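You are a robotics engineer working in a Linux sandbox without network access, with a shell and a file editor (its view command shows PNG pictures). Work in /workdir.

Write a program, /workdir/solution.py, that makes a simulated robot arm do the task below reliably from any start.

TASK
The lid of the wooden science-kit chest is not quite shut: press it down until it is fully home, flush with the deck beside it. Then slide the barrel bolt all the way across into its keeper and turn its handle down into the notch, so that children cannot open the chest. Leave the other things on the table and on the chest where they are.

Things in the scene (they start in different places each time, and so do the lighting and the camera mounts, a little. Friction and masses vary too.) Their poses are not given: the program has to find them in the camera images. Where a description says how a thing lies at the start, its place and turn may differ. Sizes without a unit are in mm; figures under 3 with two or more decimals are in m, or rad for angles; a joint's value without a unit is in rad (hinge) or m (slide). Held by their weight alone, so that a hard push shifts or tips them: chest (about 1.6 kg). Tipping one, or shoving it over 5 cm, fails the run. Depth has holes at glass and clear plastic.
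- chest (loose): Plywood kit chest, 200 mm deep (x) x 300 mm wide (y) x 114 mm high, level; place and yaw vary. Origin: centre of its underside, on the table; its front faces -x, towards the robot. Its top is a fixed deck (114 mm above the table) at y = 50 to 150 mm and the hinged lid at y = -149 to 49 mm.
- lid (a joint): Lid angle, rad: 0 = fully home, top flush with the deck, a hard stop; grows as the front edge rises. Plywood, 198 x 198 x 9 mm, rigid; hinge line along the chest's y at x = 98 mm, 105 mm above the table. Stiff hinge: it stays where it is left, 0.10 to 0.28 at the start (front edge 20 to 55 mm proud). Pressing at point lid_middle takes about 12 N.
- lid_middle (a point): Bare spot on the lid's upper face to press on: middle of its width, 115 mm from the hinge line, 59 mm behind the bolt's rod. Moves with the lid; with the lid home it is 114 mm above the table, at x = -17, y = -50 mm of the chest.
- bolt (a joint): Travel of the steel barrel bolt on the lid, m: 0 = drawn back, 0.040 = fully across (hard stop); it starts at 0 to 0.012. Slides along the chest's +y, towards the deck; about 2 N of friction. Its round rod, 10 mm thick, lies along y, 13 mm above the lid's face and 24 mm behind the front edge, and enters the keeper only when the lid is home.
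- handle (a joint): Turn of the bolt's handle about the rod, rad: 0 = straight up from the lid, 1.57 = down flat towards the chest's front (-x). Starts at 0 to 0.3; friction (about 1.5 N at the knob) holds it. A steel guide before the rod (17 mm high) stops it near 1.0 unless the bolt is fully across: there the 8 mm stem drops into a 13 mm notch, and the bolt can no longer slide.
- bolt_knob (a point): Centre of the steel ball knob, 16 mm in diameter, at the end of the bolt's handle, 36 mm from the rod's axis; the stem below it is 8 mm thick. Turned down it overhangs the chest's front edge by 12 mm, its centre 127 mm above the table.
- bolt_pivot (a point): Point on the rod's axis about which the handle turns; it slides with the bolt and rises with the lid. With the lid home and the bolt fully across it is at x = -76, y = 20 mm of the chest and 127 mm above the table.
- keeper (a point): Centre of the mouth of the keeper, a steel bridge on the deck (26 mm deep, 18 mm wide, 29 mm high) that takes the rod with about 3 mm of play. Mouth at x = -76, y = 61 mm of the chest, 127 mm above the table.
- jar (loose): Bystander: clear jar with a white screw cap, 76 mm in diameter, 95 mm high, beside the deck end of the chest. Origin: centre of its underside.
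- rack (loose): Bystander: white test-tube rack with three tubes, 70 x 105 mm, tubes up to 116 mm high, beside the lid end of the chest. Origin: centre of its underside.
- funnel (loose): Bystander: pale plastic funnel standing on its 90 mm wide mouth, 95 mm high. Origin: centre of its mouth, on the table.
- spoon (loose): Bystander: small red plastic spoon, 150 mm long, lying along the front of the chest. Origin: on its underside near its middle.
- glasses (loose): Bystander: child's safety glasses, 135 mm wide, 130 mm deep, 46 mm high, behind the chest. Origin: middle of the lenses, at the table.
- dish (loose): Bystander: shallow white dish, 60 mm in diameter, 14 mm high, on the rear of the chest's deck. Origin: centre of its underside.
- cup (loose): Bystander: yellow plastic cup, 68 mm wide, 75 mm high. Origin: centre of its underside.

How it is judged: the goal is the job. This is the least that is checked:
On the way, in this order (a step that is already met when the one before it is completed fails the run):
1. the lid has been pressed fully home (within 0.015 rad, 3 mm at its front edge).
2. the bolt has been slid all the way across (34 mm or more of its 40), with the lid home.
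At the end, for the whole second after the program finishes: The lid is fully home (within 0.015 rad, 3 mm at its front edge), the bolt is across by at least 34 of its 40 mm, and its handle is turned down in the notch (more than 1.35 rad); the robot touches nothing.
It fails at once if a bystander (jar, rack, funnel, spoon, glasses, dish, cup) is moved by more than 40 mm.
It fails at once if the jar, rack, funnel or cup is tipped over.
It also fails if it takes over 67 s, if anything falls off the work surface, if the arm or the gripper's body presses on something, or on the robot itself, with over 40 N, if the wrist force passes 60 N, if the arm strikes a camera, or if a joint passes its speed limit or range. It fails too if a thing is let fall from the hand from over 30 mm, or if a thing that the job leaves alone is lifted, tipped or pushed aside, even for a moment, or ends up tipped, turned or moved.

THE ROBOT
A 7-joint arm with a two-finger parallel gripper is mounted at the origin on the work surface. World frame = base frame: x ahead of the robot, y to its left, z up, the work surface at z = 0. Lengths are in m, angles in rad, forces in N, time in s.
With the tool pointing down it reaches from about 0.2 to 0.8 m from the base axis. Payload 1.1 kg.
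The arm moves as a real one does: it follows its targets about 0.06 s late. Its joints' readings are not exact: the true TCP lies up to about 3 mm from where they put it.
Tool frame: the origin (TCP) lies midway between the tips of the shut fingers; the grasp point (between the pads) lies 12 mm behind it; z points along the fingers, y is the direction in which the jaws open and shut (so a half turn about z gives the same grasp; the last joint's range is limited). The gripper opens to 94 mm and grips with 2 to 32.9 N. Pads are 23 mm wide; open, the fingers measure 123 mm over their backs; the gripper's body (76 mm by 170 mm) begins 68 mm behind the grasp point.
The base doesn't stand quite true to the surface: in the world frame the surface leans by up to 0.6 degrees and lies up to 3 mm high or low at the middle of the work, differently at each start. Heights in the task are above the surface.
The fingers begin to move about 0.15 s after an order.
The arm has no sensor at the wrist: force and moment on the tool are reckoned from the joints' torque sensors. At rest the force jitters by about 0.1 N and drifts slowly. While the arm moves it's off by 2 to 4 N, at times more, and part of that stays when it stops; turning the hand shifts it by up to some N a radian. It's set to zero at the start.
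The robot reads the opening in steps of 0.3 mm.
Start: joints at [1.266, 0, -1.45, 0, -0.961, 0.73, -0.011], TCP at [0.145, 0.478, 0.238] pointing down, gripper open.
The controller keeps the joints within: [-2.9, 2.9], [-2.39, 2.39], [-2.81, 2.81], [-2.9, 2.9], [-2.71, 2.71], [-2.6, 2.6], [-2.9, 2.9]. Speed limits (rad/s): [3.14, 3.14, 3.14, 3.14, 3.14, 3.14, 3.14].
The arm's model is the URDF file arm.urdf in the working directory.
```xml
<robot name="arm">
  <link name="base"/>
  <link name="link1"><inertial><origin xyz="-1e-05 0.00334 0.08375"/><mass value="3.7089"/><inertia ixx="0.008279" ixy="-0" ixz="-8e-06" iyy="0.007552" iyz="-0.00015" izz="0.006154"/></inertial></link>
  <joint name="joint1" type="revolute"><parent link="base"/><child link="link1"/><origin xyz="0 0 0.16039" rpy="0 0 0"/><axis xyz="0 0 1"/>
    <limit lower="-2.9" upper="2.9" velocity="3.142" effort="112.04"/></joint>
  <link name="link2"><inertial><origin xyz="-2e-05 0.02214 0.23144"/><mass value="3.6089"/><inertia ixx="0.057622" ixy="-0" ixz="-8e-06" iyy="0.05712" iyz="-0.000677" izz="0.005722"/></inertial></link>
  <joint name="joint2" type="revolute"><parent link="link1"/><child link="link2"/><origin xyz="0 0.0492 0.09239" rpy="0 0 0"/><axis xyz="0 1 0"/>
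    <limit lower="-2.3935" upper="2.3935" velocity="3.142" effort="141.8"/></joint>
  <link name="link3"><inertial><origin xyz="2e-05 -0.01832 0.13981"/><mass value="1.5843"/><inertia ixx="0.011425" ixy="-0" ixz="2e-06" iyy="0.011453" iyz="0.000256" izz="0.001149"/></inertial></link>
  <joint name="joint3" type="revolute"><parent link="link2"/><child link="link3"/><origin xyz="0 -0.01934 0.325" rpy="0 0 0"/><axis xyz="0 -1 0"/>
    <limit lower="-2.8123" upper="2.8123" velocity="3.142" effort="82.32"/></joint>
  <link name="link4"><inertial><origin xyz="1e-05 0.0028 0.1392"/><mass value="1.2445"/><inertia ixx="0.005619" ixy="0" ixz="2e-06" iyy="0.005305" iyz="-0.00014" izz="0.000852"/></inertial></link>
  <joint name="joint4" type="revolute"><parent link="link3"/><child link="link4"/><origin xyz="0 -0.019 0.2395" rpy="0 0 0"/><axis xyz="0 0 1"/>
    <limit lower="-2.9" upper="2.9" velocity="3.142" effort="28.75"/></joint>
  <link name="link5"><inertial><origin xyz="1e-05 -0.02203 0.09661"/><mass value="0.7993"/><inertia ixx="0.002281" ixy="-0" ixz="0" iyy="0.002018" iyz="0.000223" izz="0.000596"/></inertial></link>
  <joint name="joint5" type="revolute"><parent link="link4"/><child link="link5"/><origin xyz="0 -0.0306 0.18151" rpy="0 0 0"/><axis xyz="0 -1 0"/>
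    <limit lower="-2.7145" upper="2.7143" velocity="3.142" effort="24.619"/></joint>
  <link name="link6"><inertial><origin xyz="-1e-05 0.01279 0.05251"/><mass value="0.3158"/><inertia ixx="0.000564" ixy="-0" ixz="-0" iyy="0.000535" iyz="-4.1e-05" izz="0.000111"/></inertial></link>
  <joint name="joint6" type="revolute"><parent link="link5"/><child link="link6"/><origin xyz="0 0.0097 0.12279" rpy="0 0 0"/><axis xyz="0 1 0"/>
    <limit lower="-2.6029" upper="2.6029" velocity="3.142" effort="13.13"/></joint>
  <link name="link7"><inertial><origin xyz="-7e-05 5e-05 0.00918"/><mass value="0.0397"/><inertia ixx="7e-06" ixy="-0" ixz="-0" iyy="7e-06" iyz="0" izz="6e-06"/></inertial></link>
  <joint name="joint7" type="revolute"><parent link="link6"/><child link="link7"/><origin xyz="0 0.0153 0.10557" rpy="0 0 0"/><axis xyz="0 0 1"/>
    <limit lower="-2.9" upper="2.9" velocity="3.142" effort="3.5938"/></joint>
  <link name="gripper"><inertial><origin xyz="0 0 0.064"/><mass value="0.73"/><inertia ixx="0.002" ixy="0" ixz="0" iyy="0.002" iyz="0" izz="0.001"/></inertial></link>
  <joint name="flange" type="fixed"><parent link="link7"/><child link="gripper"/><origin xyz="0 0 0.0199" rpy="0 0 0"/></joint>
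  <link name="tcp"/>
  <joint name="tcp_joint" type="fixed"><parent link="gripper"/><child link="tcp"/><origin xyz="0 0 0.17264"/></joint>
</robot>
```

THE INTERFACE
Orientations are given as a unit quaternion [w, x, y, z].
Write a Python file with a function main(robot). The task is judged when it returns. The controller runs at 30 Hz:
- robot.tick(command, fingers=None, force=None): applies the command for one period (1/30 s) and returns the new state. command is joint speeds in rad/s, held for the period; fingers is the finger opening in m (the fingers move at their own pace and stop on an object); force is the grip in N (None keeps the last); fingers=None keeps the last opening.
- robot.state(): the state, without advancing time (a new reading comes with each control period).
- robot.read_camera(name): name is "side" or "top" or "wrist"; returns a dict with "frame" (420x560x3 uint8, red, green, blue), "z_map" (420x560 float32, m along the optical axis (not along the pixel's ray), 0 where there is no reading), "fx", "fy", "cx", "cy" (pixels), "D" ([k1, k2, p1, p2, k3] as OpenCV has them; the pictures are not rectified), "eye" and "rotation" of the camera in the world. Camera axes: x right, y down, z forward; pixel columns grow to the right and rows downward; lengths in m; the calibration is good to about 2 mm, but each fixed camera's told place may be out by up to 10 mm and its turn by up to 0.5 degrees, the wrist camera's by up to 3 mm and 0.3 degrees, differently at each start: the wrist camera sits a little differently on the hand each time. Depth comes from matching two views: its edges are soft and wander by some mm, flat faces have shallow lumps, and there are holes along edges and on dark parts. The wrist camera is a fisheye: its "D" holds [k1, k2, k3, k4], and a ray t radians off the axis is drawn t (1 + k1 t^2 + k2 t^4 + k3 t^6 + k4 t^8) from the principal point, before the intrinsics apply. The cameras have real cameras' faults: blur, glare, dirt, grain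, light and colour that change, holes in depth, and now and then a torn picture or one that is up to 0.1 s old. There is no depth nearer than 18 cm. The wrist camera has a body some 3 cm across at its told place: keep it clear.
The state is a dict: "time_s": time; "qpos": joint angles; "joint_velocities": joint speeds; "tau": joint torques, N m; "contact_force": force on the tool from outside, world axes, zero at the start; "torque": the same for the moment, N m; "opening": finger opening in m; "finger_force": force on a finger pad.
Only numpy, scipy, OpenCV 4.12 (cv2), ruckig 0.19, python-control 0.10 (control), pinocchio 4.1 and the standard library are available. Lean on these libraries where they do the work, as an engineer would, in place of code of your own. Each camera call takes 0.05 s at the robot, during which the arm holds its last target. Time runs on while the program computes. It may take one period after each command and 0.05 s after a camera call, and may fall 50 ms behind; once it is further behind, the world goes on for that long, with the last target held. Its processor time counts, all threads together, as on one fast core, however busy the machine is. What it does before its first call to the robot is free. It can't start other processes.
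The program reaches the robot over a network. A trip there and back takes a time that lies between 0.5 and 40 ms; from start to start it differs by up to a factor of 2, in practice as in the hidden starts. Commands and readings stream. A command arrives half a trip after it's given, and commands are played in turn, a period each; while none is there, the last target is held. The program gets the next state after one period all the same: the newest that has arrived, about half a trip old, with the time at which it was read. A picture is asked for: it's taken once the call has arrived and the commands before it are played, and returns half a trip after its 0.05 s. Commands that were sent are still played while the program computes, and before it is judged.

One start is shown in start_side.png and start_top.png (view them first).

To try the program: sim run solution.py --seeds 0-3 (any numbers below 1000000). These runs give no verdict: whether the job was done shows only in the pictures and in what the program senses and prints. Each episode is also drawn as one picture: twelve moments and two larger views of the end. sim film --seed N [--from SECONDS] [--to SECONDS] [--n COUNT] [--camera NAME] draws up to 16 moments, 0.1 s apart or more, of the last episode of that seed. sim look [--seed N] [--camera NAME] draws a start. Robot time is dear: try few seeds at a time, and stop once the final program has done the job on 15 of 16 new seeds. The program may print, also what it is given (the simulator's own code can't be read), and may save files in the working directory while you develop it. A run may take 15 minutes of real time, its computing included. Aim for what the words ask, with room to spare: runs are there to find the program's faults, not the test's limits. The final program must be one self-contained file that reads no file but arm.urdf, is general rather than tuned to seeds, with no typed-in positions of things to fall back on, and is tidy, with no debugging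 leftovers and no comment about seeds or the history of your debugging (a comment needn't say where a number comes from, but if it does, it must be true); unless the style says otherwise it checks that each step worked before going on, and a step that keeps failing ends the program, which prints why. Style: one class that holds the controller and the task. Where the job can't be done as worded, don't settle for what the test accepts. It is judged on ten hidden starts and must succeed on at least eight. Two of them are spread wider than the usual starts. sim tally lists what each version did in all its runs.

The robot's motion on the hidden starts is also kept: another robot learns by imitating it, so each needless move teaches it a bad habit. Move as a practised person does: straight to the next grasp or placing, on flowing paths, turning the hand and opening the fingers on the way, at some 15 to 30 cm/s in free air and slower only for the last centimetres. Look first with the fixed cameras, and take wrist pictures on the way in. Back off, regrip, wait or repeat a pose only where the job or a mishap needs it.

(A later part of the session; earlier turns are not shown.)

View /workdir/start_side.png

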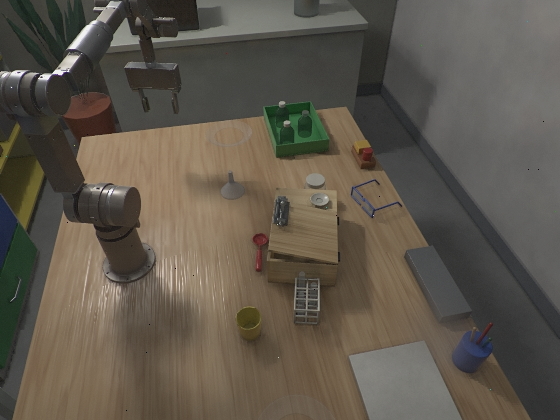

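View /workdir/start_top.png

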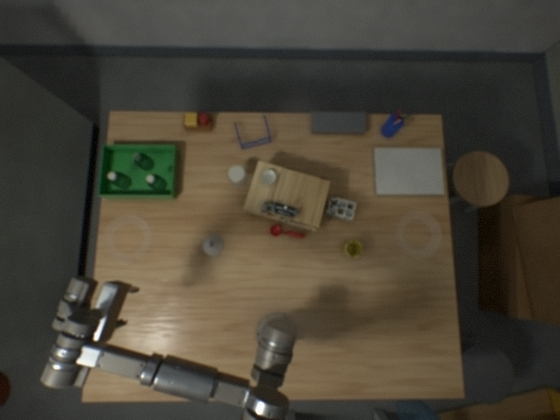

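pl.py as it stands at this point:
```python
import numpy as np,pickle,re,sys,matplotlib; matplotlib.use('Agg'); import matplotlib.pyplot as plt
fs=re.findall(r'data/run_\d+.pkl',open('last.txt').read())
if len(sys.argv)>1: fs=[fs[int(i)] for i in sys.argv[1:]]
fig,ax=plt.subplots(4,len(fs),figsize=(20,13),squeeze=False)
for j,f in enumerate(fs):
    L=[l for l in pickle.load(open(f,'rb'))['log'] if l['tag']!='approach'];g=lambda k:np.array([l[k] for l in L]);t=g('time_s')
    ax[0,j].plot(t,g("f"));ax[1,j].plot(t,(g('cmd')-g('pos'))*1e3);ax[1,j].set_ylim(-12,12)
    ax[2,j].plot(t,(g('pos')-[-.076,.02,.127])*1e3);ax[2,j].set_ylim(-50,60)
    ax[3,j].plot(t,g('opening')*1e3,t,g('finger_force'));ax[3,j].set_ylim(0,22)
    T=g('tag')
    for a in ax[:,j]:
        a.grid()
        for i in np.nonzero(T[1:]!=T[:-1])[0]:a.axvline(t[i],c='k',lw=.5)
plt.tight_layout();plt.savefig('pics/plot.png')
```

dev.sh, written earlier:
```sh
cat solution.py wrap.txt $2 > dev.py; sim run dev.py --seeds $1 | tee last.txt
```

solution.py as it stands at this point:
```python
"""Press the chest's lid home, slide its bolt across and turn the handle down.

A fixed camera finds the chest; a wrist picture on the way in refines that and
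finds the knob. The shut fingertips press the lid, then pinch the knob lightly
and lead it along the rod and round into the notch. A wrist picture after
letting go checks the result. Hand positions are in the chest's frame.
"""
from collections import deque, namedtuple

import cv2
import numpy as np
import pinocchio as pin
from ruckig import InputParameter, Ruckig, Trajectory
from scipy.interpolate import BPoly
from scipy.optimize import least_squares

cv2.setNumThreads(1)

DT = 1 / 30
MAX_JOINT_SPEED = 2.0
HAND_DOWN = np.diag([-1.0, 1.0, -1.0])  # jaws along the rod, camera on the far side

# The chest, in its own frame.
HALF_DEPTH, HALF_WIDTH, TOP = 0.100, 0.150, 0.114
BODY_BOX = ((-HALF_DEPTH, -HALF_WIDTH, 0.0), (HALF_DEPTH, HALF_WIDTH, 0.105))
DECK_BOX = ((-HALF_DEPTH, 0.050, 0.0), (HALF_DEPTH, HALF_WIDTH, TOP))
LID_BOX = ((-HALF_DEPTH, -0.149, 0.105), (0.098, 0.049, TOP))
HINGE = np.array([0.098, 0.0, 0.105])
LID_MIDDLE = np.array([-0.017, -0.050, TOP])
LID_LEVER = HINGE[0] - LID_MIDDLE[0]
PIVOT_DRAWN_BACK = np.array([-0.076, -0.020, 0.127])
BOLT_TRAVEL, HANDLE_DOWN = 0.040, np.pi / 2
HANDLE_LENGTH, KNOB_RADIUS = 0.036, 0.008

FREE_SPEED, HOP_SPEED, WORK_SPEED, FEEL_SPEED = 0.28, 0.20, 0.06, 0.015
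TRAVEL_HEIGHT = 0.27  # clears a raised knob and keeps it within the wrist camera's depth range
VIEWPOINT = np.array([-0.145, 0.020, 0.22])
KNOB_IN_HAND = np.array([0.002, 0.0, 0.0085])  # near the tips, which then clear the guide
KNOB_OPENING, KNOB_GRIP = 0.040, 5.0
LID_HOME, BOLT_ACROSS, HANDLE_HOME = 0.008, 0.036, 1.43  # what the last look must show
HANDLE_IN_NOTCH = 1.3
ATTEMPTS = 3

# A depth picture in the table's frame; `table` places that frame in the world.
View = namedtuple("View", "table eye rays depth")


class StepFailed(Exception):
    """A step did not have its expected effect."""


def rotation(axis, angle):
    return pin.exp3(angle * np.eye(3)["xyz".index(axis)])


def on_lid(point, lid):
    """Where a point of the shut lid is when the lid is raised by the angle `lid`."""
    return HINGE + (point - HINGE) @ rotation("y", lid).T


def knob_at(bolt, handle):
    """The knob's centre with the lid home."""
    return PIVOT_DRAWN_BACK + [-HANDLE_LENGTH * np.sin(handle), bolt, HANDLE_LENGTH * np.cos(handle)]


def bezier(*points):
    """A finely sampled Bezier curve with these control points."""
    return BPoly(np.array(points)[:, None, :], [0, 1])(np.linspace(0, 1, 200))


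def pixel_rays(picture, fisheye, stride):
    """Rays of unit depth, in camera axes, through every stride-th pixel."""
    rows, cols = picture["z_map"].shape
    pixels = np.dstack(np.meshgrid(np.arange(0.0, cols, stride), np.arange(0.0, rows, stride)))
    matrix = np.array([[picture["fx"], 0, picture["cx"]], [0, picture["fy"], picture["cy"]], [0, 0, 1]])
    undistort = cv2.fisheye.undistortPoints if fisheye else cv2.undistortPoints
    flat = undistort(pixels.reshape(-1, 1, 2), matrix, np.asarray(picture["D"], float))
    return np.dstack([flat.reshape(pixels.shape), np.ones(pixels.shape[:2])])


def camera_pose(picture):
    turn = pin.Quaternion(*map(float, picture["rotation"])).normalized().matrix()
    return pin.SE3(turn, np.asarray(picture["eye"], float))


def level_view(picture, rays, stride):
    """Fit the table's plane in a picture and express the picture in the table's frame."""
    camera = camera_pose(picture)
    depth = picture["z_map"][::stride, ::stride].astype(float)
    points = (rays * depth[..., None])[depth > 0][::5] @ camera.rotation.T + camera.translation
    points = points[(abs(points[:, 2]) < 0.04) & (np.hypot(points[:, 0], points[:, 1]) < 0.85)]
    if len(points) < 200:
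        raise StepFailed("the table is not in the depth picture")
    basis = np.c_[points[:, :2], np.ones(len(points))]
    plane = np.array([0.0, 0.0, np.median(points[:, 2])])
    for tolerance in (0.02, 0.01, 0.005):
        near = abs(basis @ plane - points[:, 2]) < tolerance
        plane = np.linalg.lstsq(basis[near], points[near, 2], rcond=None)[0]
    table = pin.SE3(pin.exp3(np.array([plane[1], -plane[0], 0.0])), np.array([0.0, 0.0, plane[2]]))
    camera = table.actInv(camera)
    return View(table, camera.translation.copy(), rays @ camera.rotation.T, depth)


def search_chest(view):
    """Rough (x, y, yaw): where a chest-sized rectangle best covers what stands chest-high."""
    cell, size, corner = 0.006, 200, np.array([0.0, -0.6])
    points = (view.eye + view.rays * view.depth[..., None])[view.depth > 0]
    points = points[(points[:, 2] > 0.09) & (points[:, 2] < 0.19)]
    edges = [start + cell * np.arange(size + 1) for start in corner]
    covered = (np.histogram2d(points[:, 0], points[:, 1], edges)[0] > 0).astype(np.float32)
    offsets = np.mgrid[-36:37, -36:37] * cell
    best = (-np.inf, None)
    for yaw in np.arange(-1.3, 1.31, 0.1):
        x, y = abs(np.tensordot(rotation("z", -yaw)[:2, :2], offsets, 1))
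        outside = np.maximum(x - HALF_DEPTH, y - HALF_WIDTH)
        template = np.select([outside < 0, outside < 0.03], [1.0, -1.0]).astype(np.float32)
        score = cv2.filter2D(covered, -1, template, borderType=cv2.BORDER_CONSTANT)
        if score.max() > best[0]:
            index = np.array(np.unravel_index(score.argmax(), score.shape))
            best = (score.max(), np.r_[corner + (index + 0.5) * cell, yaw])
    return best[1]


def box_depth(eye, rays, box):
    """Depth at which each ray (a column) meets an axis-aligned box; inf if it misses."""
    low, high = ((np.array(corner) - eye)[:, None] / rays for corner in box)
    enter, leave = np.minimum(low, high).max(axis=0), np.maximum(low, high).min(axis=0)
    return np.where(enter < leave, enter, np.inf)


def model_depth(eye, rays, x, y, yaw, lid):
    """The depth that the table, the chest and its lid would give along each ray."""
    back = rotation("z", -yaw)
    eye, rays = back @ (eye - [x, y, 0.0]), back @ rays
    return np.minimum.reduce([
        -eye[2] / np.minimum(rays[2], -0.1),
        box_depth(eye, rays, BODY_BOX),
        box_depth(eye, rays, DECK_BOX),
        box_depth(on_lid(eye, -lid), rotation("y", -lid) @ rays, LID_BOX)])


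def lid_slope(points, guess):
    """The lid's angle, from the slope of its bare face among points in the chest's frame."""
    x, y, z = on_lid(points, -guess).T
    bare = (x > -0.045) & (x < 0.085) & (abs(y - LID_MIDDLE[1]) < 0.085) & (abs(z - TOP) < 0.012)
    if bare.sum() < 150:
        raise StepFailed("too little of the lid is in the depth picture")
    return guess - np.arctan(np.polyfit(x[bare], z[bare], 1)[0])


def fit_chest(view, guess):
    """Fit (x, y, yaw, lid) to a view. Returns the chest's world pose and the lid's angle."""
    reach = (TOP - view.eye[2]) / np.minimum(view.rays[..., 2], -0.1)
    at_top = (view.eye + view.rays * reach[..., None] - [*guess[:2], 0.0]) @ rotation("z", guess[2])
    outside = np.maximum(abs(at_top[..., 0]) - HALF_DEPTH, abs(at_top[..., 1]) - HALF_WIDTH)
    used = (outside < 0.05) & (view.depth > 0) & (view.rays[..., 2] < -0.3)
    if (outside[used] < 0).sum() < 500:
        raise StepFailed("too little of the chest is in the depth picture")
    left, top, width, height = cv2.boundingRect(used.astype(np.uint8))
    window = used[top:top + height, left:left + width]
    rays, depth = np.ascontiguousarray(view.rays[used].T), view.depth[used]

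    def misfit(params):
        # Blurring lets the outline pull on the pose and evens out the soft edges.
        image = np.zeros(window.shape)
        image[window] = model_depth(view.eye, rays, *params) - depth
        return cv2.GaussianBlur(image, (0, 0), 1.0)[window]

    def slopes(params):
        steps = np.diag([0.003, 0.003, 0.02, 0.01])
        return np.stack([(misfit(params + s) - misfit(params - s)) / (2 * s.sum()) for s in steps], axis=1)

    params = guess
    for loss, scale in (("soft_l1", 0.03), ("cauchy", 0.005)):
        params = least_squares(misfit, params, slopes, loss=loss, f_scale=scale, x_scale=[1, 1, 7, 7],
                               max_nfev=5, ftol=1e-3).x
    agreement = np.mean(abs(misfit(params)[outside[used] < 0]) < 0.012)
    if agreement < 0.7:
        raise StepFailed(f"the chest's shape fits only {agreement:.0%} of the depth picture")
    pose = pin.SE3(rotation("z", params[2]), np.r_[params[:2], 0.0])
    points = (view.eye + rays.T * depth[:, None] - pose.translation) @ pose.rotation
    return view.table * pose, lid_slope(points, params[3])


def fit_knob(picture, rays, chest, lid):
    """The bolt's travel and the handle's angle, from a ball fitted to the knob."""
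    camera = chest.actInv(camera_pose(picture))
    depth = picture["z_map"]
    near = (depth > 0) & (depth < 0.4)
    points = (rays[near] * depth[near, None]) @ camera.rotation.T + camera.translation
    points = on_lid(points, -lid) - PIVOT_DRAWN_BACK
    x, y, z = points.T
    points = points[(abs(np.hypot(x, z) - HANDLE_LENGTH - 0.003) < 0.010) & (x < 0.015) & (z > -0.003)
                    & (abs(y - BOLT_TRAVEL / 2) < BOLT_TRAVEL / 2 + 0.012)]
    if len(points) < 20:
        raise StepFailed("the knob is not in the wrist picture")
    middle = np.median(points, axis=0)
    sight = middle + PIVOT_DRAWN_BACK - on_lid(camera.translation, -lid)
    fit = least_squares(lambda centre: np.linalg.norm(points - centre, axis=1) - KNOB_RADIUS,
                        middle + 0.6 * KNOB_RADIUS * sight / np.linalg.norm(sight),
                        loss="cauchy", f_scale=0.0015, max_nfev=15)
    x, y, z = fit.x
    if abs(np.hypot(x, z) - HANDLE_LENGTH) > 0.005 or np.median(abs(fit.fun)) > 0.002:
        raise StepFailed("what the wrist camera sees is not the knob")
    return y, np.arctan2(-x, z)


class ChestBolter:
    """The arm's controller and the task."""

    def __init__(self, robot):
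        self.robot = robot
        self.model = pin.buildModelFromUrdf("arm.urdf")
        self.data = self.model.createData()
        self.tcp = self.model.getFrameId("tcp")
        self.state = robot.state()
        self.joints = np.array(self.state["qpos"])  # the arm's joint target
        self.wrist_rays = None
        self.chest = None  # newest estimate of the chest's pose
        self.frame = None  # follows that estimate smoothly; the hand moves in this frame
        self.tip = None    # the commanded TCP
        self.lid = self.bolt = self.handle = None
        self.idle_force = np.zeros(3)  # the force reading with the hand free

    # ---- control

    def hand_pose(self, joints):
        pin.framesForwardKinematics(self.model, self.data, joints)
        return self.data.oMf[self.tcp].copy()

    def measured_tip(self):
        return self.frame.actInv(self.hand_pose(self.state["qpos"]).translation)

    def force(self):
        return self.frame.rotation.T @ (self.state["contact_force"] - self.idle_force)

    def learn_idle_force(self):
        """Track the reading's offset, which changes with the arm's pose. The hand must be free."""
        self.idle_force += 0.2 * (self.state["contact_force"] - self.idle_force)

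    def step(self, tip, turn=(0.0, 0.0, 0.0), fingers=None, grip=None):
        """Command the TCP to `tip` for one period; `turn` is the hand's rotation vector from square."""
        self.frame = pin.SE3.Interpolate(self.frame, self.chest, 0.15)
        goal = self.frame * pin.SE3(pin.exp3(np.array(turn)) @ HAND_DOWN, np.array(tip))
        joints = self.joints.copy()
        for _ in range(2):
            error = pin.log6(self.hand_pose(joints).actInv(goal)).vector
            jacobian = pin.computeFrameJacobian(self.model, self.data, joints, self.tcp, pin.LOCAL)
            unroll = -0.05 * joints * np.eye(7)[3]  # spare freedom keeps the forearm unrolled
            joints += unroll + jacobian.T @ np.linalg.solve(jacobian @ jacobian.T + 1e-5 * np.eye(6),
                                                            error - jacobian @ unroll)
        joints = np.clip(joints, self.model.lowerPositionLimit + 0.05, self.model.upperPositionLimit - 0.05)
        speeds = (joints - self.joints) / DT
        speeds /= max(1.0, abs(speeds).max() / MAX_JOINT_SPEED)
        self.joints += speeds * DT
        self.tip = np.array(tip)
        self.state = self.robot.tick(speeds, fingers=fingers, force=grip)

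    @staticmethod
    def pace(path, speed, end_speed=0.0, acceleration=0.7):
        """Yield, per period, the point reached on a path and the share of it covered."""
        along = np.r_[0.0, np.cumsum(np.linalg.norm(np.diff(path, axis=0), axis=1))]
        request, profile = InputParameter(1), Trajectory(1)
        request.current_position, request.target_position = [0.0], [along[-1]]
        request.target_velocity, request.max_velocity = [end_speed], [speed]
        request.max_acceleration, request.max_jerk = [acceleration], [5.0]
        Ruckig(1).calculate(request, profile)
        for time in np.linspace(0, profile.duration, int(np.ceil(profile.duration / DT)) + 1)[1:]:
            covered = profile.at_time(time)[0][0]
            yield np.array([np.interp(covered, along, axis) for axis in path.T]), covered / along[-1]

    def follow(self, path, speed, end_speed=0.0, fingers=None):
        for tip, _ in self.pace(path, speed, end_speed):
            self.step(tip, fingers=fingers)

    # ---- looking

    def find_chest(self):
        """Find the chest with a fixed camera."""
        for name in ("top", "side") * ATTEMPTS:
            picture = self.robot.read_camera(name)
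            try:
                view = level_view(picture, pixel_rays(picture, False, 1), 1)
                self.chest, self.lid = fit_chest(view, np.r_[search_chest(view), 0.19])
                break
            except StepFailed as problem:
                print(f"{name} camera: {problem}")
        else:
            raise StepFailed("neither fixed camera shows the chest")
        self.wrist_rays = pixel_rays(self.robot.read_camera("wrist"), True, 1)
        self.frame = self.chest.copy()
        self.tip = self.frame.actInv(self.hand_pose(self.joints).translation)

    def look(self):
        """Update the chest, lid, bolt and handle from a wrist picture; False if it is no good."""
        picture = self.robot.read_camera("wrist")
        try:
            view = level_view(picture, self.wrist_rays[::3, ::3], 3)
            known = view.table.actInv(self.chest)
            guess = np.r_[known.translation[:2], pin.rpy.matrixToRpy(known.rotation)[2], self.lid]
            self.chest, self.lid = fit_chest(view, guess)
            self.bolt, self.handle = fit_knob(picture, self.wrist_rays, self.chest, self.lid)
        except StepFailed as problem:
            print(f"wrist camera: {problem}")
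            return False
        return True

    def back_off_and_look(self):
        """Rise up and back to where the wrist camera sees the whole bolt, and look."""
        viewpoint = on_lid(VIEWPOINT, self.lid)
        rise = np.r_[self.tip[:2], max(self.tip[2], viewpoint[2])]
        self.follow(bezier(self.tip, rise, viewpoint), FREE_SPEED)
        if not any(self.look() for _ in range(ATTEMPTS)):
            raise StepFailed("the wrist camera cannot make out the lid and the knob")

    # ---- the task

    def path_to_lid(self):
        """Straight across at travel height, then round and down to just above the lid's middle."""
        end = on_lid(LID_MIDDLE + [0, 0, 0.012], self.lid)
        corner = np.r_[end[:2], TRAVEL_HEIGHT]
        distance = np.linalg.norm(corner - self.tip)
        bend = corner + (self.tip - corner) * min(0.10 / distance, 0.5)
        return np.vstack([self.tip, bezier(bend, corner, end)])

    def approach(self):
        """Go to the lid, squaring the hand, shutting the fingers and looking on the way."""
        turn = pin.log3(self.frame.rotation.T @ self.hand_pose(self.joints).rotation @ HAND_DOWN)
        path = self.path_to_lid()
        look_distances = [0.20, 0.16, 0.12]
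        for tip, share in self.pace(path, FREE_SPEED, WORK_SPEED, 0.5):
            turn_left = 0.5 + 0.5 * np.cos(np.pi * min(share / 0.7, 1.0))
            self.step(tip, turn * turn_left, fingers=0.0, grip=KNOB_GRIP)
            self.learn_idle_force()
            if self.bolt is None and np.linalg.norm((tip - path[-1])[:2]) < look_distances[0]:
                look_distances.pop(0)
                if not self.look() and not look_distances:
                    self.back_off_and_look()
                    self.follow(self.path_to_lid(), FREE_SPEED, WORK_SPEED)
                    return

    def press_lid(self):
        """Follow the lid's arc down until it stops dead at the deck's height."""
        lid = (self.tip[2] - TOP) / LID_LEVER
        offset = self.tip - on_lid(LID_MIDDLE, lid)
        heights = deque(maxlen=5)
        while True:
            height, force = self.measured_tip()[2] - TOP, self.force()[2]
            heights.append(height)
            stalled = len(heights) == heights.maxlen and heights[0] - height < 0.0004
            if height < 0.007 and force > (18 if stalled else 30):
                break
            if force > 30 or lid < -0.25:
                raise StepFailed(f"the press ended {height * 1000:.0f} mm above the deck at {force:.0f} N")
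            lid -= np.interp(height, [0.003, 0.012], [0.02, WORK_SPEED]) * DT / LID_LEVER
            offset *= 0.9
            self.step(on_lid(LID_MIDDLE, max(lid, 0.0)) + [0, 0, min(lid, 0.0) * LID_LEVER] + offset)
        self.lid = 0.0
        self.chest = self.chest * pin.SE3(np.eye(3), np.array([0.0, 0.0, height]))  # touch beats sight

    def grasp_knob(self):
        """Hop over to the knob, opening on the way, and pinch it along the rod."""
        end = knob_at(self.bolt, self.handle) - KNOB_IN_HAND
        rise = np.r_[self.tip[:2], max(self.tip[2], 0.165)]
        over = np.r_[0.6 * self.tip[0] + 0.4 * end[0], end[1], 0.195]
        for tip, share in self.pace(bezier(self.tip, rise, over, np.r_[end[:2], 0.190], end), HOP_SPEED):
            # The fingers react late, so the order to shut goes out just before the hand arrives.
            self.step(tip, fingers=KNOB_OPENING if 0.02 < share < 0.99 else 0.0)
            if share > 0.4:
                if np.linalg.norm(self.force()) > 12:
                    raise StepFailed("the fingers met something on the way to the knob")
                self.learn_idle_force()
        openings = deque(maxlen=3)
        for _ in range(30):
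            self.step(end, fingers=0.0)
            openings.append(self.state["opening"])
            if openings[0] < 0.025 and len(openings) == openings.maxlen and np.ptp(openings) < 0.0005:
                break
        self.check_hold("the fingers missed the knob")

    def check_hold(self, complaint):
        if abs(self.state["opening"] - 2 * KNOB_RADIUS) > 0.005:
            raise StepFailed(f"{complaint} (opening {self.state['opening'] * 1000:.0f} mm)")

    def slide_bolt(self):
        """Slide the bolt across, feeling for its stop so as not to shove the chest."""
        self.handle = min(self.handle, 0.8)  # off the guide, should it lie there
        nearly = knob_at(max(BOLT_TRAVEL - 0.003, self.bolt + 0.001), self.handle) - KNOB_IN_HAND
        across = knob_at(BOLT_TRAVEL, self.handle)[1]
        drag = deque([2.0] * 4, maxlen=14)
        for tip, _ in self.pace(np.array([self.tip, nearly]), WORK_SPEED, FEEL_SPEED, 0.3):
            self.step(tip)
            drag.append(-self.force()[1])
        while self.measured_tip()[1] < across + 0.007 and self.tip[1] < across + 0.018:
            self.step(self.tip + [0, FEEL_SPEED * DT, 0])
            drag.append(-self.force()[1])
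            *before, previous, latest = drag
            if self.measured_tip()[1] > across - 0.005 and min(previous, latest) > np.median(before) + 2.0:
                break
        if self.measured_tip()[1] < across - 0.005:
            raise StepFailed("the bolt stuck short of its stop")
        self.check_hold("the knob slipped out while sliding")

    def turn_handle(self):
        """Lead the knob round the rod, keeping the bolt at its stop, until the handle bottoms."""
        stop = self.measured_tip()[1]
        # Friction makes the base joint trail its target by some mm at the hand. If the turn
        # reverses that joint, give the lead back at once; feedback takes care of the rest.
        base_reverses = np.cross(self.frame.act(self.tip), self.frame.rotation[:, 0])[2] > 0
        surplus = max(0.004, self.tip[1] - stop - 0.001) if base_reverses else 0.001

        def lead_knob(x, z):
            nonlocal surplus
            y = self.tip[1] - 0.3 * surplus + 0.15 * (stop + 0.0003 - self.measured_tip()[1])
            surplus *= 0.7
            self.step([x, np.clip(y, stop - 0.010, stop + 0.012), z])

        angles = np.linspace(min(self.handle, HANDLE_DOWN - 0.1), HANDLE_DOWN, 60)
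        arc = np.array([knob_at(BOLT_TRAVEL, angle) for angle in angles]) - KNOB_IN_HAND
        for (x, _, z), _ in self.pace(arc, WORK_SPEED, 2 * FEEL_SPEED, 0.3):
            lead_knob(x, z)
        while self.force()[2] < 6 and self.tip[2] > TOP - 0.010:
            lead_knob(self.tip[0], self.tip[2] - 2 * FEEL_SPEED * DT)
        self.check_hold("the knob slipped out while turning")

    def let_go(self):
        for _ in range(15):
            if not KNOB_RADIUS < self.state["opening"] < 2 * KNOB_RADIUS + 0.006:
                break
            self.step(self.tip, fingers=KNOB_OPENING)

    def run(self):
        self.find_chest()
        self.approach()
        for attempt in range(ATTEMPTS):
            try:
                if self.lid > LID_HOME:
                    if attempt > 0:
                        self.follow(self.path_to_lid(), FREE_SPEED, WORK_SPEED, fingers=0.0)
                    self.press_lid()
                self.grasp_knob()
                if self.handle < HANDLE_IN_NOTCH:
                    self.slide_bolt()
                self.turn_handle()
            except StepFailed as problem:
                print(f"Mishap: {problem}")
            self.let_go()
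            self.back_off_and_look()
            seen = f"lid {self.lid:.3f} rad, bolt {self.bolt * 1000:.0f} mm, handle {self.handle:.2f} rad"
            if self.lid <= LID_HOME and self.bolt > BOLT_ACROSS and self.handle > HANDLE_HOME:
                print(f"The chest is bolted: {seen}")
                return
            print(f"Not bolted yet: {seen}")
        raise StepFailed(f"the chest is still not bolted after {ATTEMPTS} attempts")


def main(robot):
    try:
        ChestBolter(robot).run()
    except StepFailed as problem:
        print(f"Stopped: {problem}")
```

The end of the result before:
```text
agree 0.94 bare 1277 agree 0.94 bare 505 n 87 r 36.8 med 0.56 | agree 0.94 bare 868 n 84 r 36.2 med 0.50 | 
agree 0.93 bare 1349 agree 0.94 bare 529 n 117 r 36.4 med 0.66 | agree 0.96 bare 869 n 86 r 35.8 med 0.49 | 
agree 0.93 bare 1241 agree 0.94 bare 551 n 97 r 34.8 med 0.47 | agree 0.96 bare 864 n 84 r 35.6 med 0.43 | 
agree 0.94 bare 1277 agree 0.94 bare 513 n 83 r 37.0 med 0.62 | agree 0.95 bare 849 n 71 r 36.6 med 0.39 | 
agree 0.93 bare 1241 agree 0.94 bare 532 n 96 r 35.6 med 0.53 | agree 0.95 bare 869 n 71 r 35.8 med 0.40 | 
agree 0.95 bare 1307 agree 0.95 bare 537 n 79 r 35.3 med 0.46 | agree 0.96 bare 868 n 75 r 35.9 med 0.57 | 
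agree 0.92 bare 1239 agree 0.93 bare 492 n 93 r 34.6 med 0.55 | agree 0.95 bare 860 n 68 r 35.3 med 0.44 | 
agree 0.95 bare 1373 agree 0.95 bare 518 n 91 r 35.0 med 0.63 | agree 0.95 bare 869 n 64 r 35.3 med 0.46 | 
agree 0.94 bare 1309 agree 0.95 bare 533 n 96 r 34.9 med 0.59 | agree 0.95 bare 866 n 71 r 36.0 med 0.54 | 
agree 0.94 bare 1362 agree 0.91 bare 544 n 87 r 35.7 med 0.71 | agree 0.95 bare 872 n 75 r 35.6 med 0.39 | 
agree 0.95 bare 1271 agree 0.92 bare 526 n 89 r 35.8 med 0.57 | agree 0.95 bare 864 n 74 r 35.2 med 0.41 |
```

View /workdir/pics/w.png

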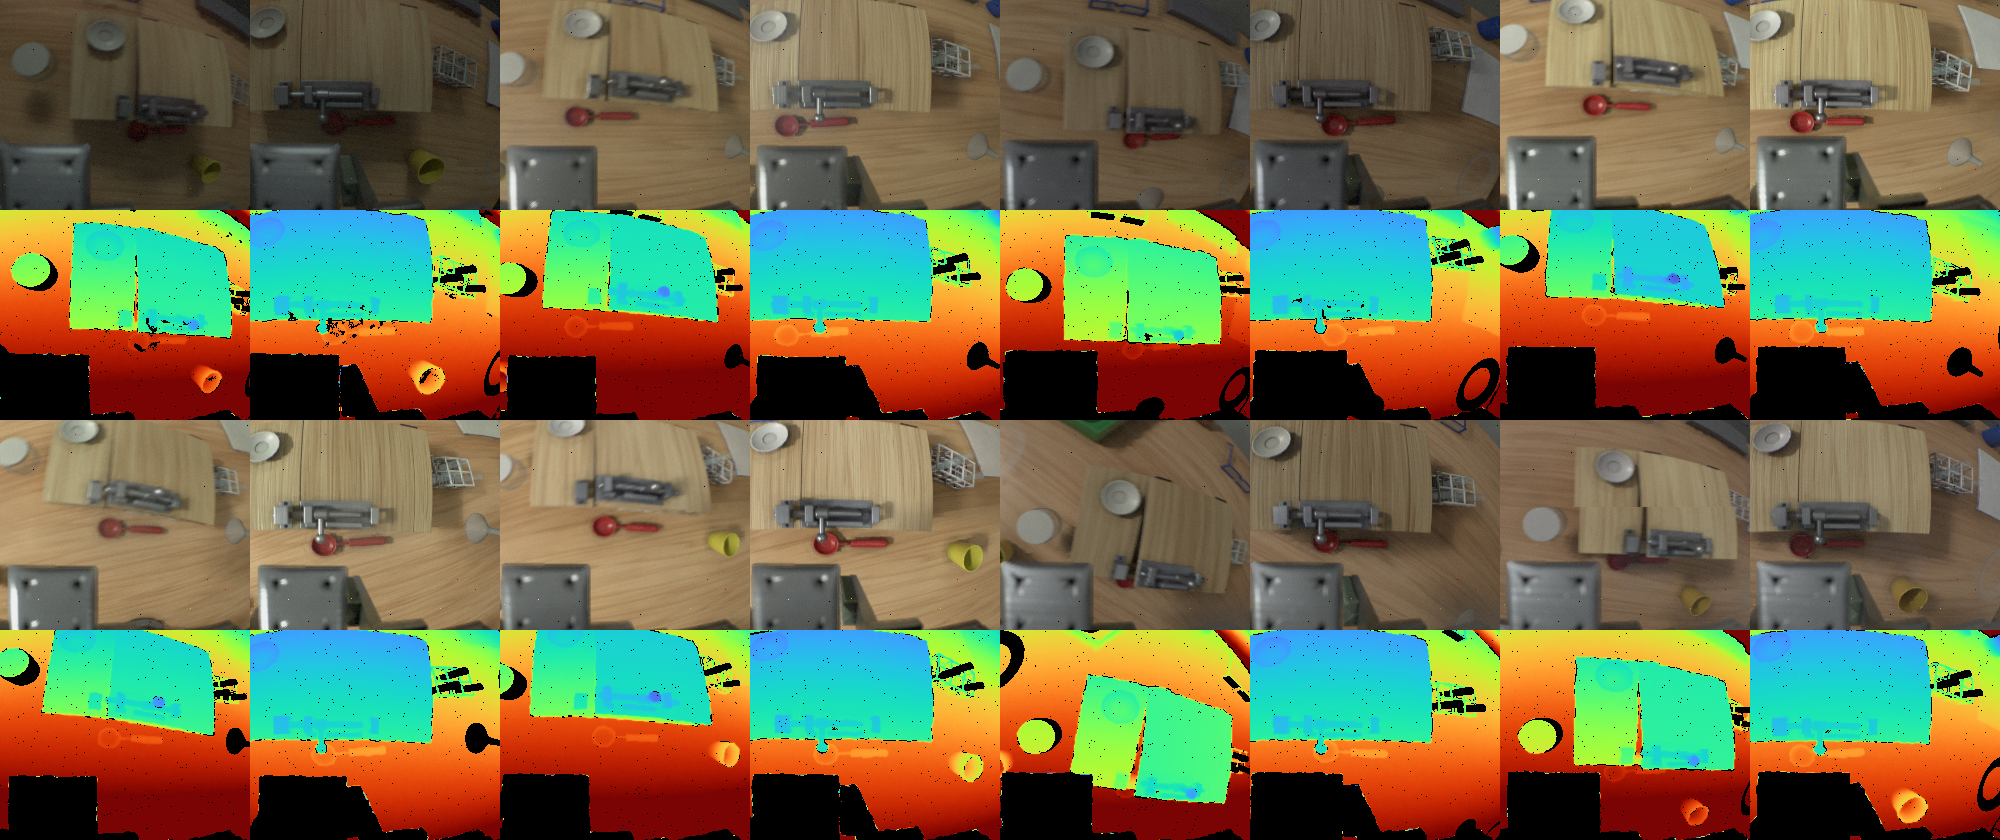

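```bash
cd /workdir; cat > f1.txt <<'E'
_c={'look':0,'press':0,'slide':0}
_l=ChestBolter.look
def _l2(self):
    _c['look']+=1
    return False if _c['look']<=3 else _l(self)
ChestBolter.look=_l2
_p=ChestBolter.press_lid
def _p2(self):
    _c['press']+=1
    if _c['press']==1:
        for i in range(9): self.step(self.tip-[0,0,.002])
        raise StepFailed('injected')
    _p(self)
ChestBolter.press_lid=_p2
_sb=ChestBolter.slide_bolt
def _s2(self):
    _c['slide']+=1
    if _c['slide']==1:
        self.follow(np.array([self.tip,knob_at(.031,self.handle)-KNOB_IN_HAND]),.05)
        for i in range(5): self.step(self.tip)
    else:_sb(self)
ChestBolter.slide_bolt=_s2
E
sh dev.sh 5-6 f1.txt; python pl.py
```

View /workdir/pics/plot.png

```text
seed 5: ran (18.12 s, 0.11 s of it while the program computed)
  peaks (forces smoothed over 0.04 s; joint_speed as a share of its limit): {'wrist_N': 28.64, 'joint_speed': 0.21}
  printed:
    look True t=2.81 [523.8  99.8  -1.   -2.7] [0.1095 0.0051 0.1349]
    Mishap: injected
    look True t=5.73 [524.  100.9  -0.9  -2.4] [0.0708 0.0049 0.1436]
    Not bolted yet: lid 0.071 rad, bolt 5 mm, handle 0.14 rad
    look True t=12.28 [524.1 101.4  -1.   -2.5] [0.0009 0.0285 1.0377]
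    Not bolted yet: lid 0.001 rad, bolt 29 mm, handle 1.04 rad
    look True t=16.77 [523.3 105.   -0.9  -4.1] [0.0003 0.0389 1.5817]
    The chest is bolted: lid 0.000 rad, bolt 39 mm, handle 1.58 rad
    data/run_1799222816435.pkl
seed 6: ran (18.27 s, 0.1 s of it while the program computed)
  peaks (forces smoothed over 0.04 s; joint_speed as a share of its limit): {'wrist_N': 30.94, 'joint_speed': 0.22}
  printed:
    look True t=3.03 [523.6  37.    5.8   0.5] [0.2781 0.0071 0.1625]
    Mishap: injected
    look True t=5.92 [525.3  37.3   5.8   0. ] [0.2558 0.007  0.1989]
    Not bolted yet: lid 0.256 rad, bolt 7 mm, handle 0.20 rad
    look True t=12.97 [525.   37.6   5.3   0.5] [-0.0003  0.028   1.0331]
    Not bolted yet: lid -0.000 rad, bolt 28 mm, handle 1.03 rad
    look True t=16.93 [525.1  37.5   5.3   0.4] [-0.0002  0.0351  1.5985]
    Not bolted yet: lid -0.000 rad, bolt 35 mm, handle 1.60 rad
    Stopped: the chest is still not bolted after 3 attempts
    data/run_1799222817014.pkl
seed 5 drawn, picture: /workdir/pics/film_28_5.png
seed 6 drawn, picture: /workdir/pics/film_28_6.png
2 run
```

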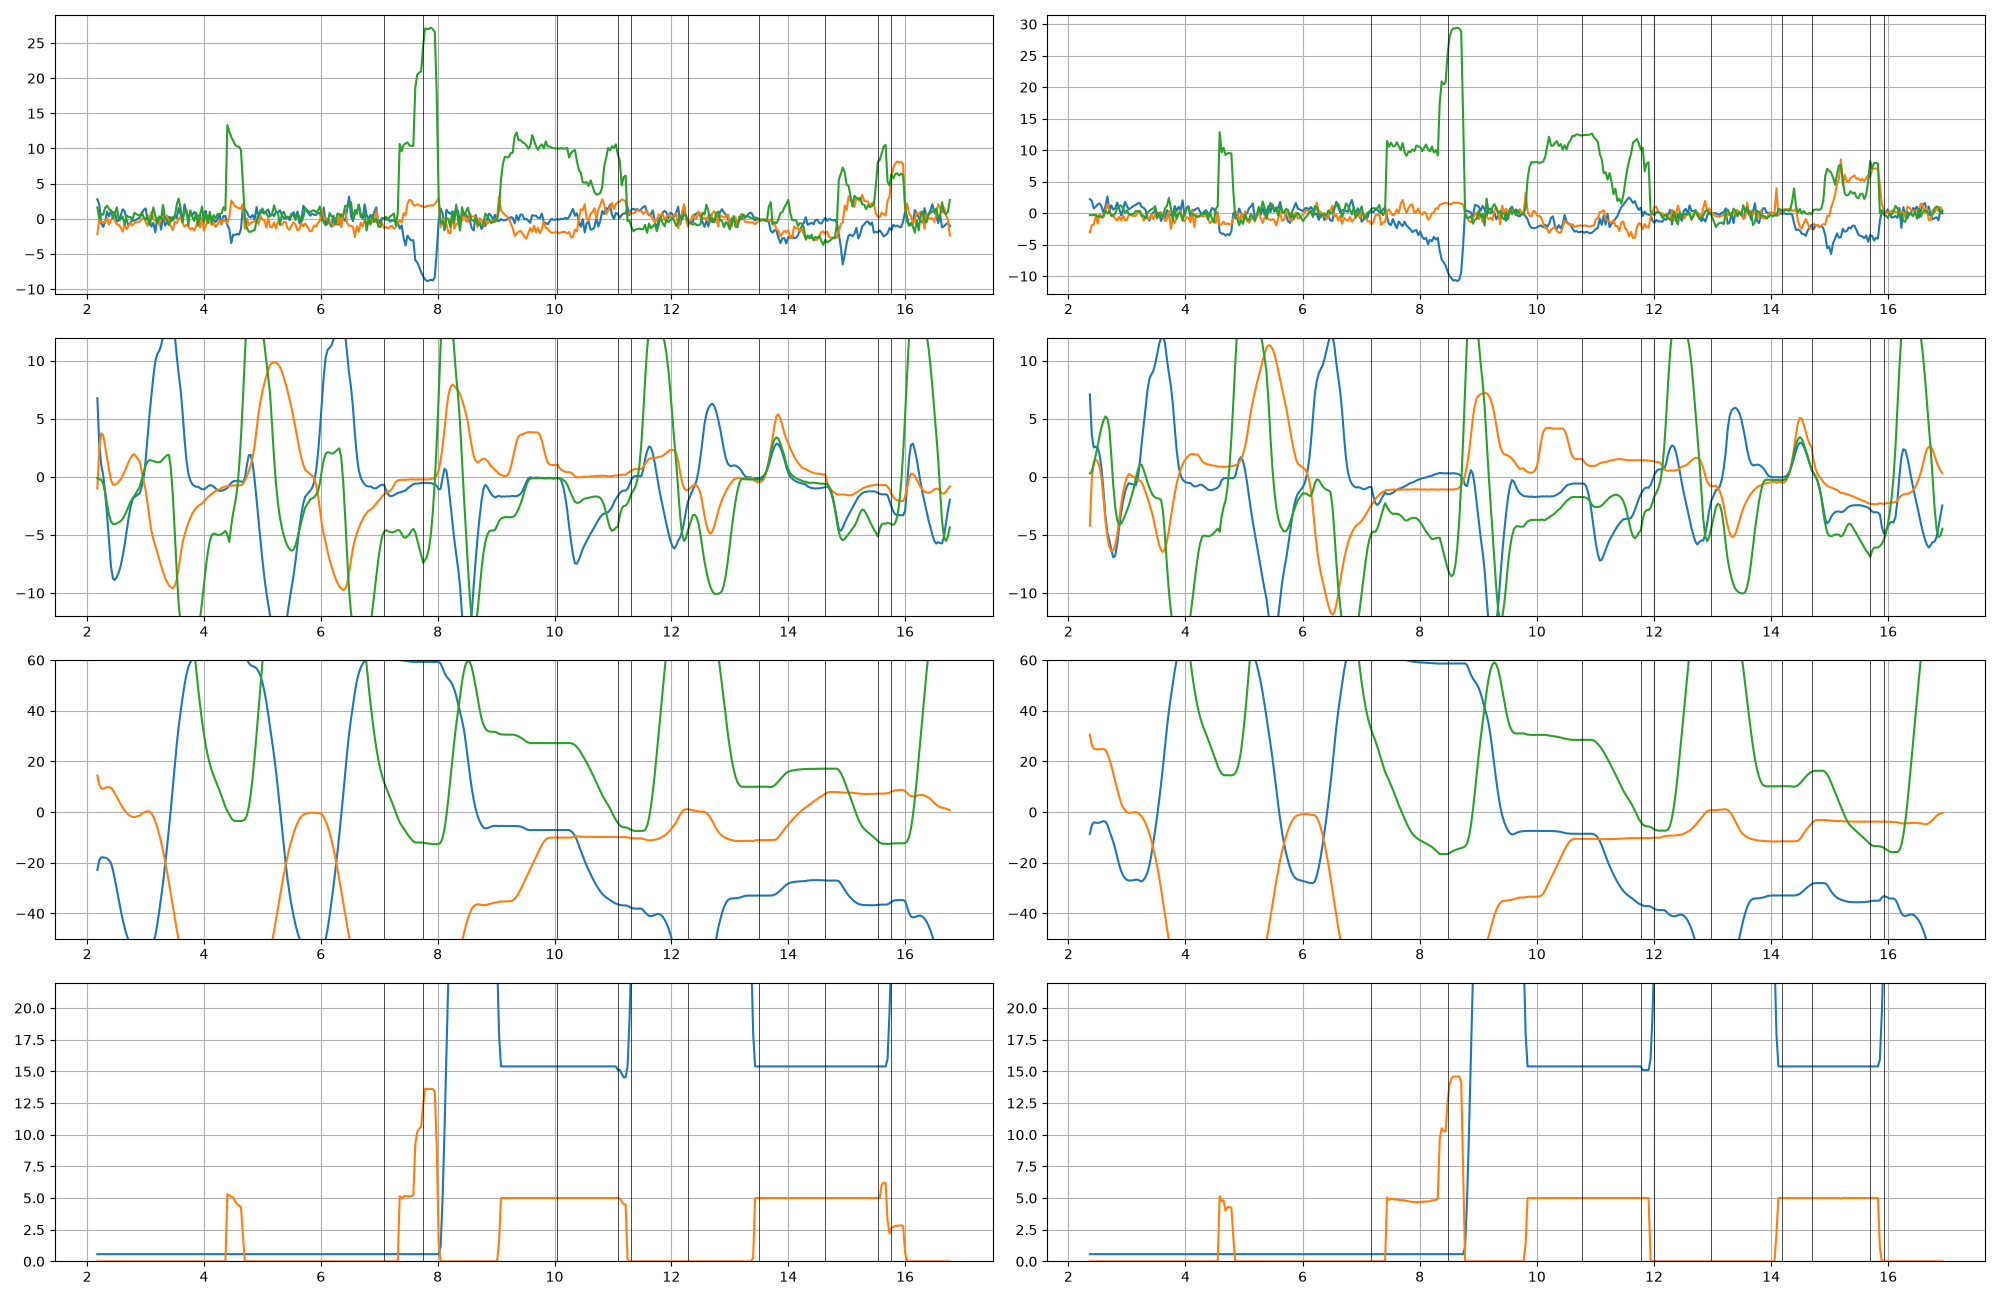

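```bash
cd /workdir; python - <<'E'
s=open('solution.py').read()
def rep(a,b):
    global s
    assert a in s,a
    s=s.replace(a,b)
a=s.index('        self.handle = min(self.handle, 0.8)');b=s.index('        if self.measured_tip()[1] < across - 0.005:')
s=s[:a]+'''        start, across = self.measured_tip()[1], knob_at(BOLT_TRAVEL, self.handle)[1]
        drag = deque([BOLT_FRICTION] * 4, maxlen=14)

        def slide_to(tip):
            """One period of sliding. True when the drag steps up near where the stop should be."""
            self.step(tip)
            reached = self.measured_tip()[1]
            if reached > start + 0.001:
                drag.append(-self.force()[1])
            *before, previous, latest = drag
            return reached > across - 0.003 and min(previous, latest) > np.median(before) + 2.0

        nearly = knob_at(max(BOLT_TRAVEL - 0.003, self.bolt + 0.001), self.handle) - KNOB_IN_HAND
        for tip, _ in self.pace(np.array([self.tip, nearly]), WORK_SPEED, FEEL_SPEED, 0.3):
            slide_to(tip)
        while self.measured_tip()[1] < across + 0.006 and self.tip[1] < across + 0.018:
            if slide_to(self.tip + [0, FEEL_SPEED * DT, 0]):
                break
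'''+s[b:]
rep('HANDLE_LENGTH, KNOB_RADIUS = 0.036, 0.008\n','HANDLE_LENGTH, KNOB_RADIUS = 0.036, 0.008\nBOLT_FRICTION = 2.0\n')
rep('HANDLE_IN_NOTCH = 1.3\n','')
rep('''                if self.handle < HANDLE_IN_NOTCH:
                    self.slide_bolt()''','''                self.slide_bolt()''')
rep('(stop + 0.0003 - self','(stop - self')
rep('''    def step(self, tip, turn=(0.0, 0.0, 0.0), fingers=None, grip=None):
        """Command the TCP to `tip` for one period; `turn` is the hand's rotation vector from square."""
''','''    def step(self, tip, turn=None, fingers=None, grip=None):
        """Command the TCP to `tip` for one period. Without a `turn` the hand settles square."""
        self.turn = 0.9 * self.turn if turn is None else turn
''')
rep('pin.exp3(np.array(turn))','pin.exp3(self.turn)')
rep('''        self.lid = self.bolt''','''        self.turn = None   # the commanded hand's rotation vector away from square with the chest
        self.lid = self.bolt''')
rep('''        self.tip = self.frame.actInv(self.hand_pose(self.joints).translation)
''','''        hand = self.frame.actInv(self.hand_pose(self.joints))
        self.tip, self.turn = hand.translation.copy(), pin.log3(hand.rotation @ HAND_DOWN)
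''')
rep('''        turn = pin.log3(self.frame.rotation.T @ self.hand_pose(self.joints).rotation @ HAND_DOWN)
        path = self.path_to_lid()
''','''        turn, path = self.turn, self.path_to_lid()
''')
open('solution.py','w').write(s)
E
sh dev.sh 5-6 f1.txt; python pl.py
```

View /workdir/pics/plot.png

```text
seed 5: ran (17.75 s, 0.11 s of it while the program computed)
  peaks (forces smoothed over 0.04 s; joint_speed as a share of its limit): {'wrist_N': 25.85, 'joint_speed': 0.21}
  printed:
    look True t=2.81 [523.7  99.5  -1.   -2.8] [0.1095 0.0053 0.1289]
    Mishap: injected
    look True t=5.73 [524.1 101.   -1.   -2.7] [0.07   0.0044 0.144 ]
    Not bolted yet: lid 0.070 rad, bolt 4 mm, handle 0.14 rad
    look True t=12.25 [524.   99.9  -1.   -2.9] [-0.0006  0.0295  1.0376]
    Not bolted yet: lid -0.001 rad, bolt 30 mm, handle 1.04 rad
    look True t=16.40 [523.9 103.7  -1.   -3.5] [-0.0007  0.0398  1.5857]
    The chest is bolted: lid -0.001 rad, bolt 40 mm, handle 1.59 rad
    data/run_1799222870418.pkl
seed 6: ran (18.47 s, 0.1 s of it while the program computed)
  peaks (forces smoothed over 0.04 s; joint_speed as a share of its limit): {'wrist_N': 30.94, 'joint_speed': 0.22}
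  printed:
    look True t=3.03 [523.6  37.    5.8   0.5] [0.2781 0.0071 0.1625]
    Mishap: injected
    look True t=5.92 [525.3  37.3   5.8   0. ] [0.2558 0.007  0.1989]
    Not bolted yet: lid 0.256 rad, bolt 7 mm, handle 0.20 rad
    look True t=12.97 [525.   37.6   5.3   0.6] [-0.0002  0.0279  1.0327]
    Not bolted yet: lid -0.000 rad, bolt 28 mm, handle 1.03 rad
    look True t=17.12 [525.1  41.2   5.4  -0.6] [-0.0003  0.0387  1.5977]
    The chest is bolted: lid -0.000 rad, bolt 39 mm, handle 1.60 rad
    data/run_1799222870592.pkl
seed 5 drawn, picture: /workdir/pics/film_30_5.png
seed 6 drawn, picture: /workdir/pics/film_30_6.png
2 run
```

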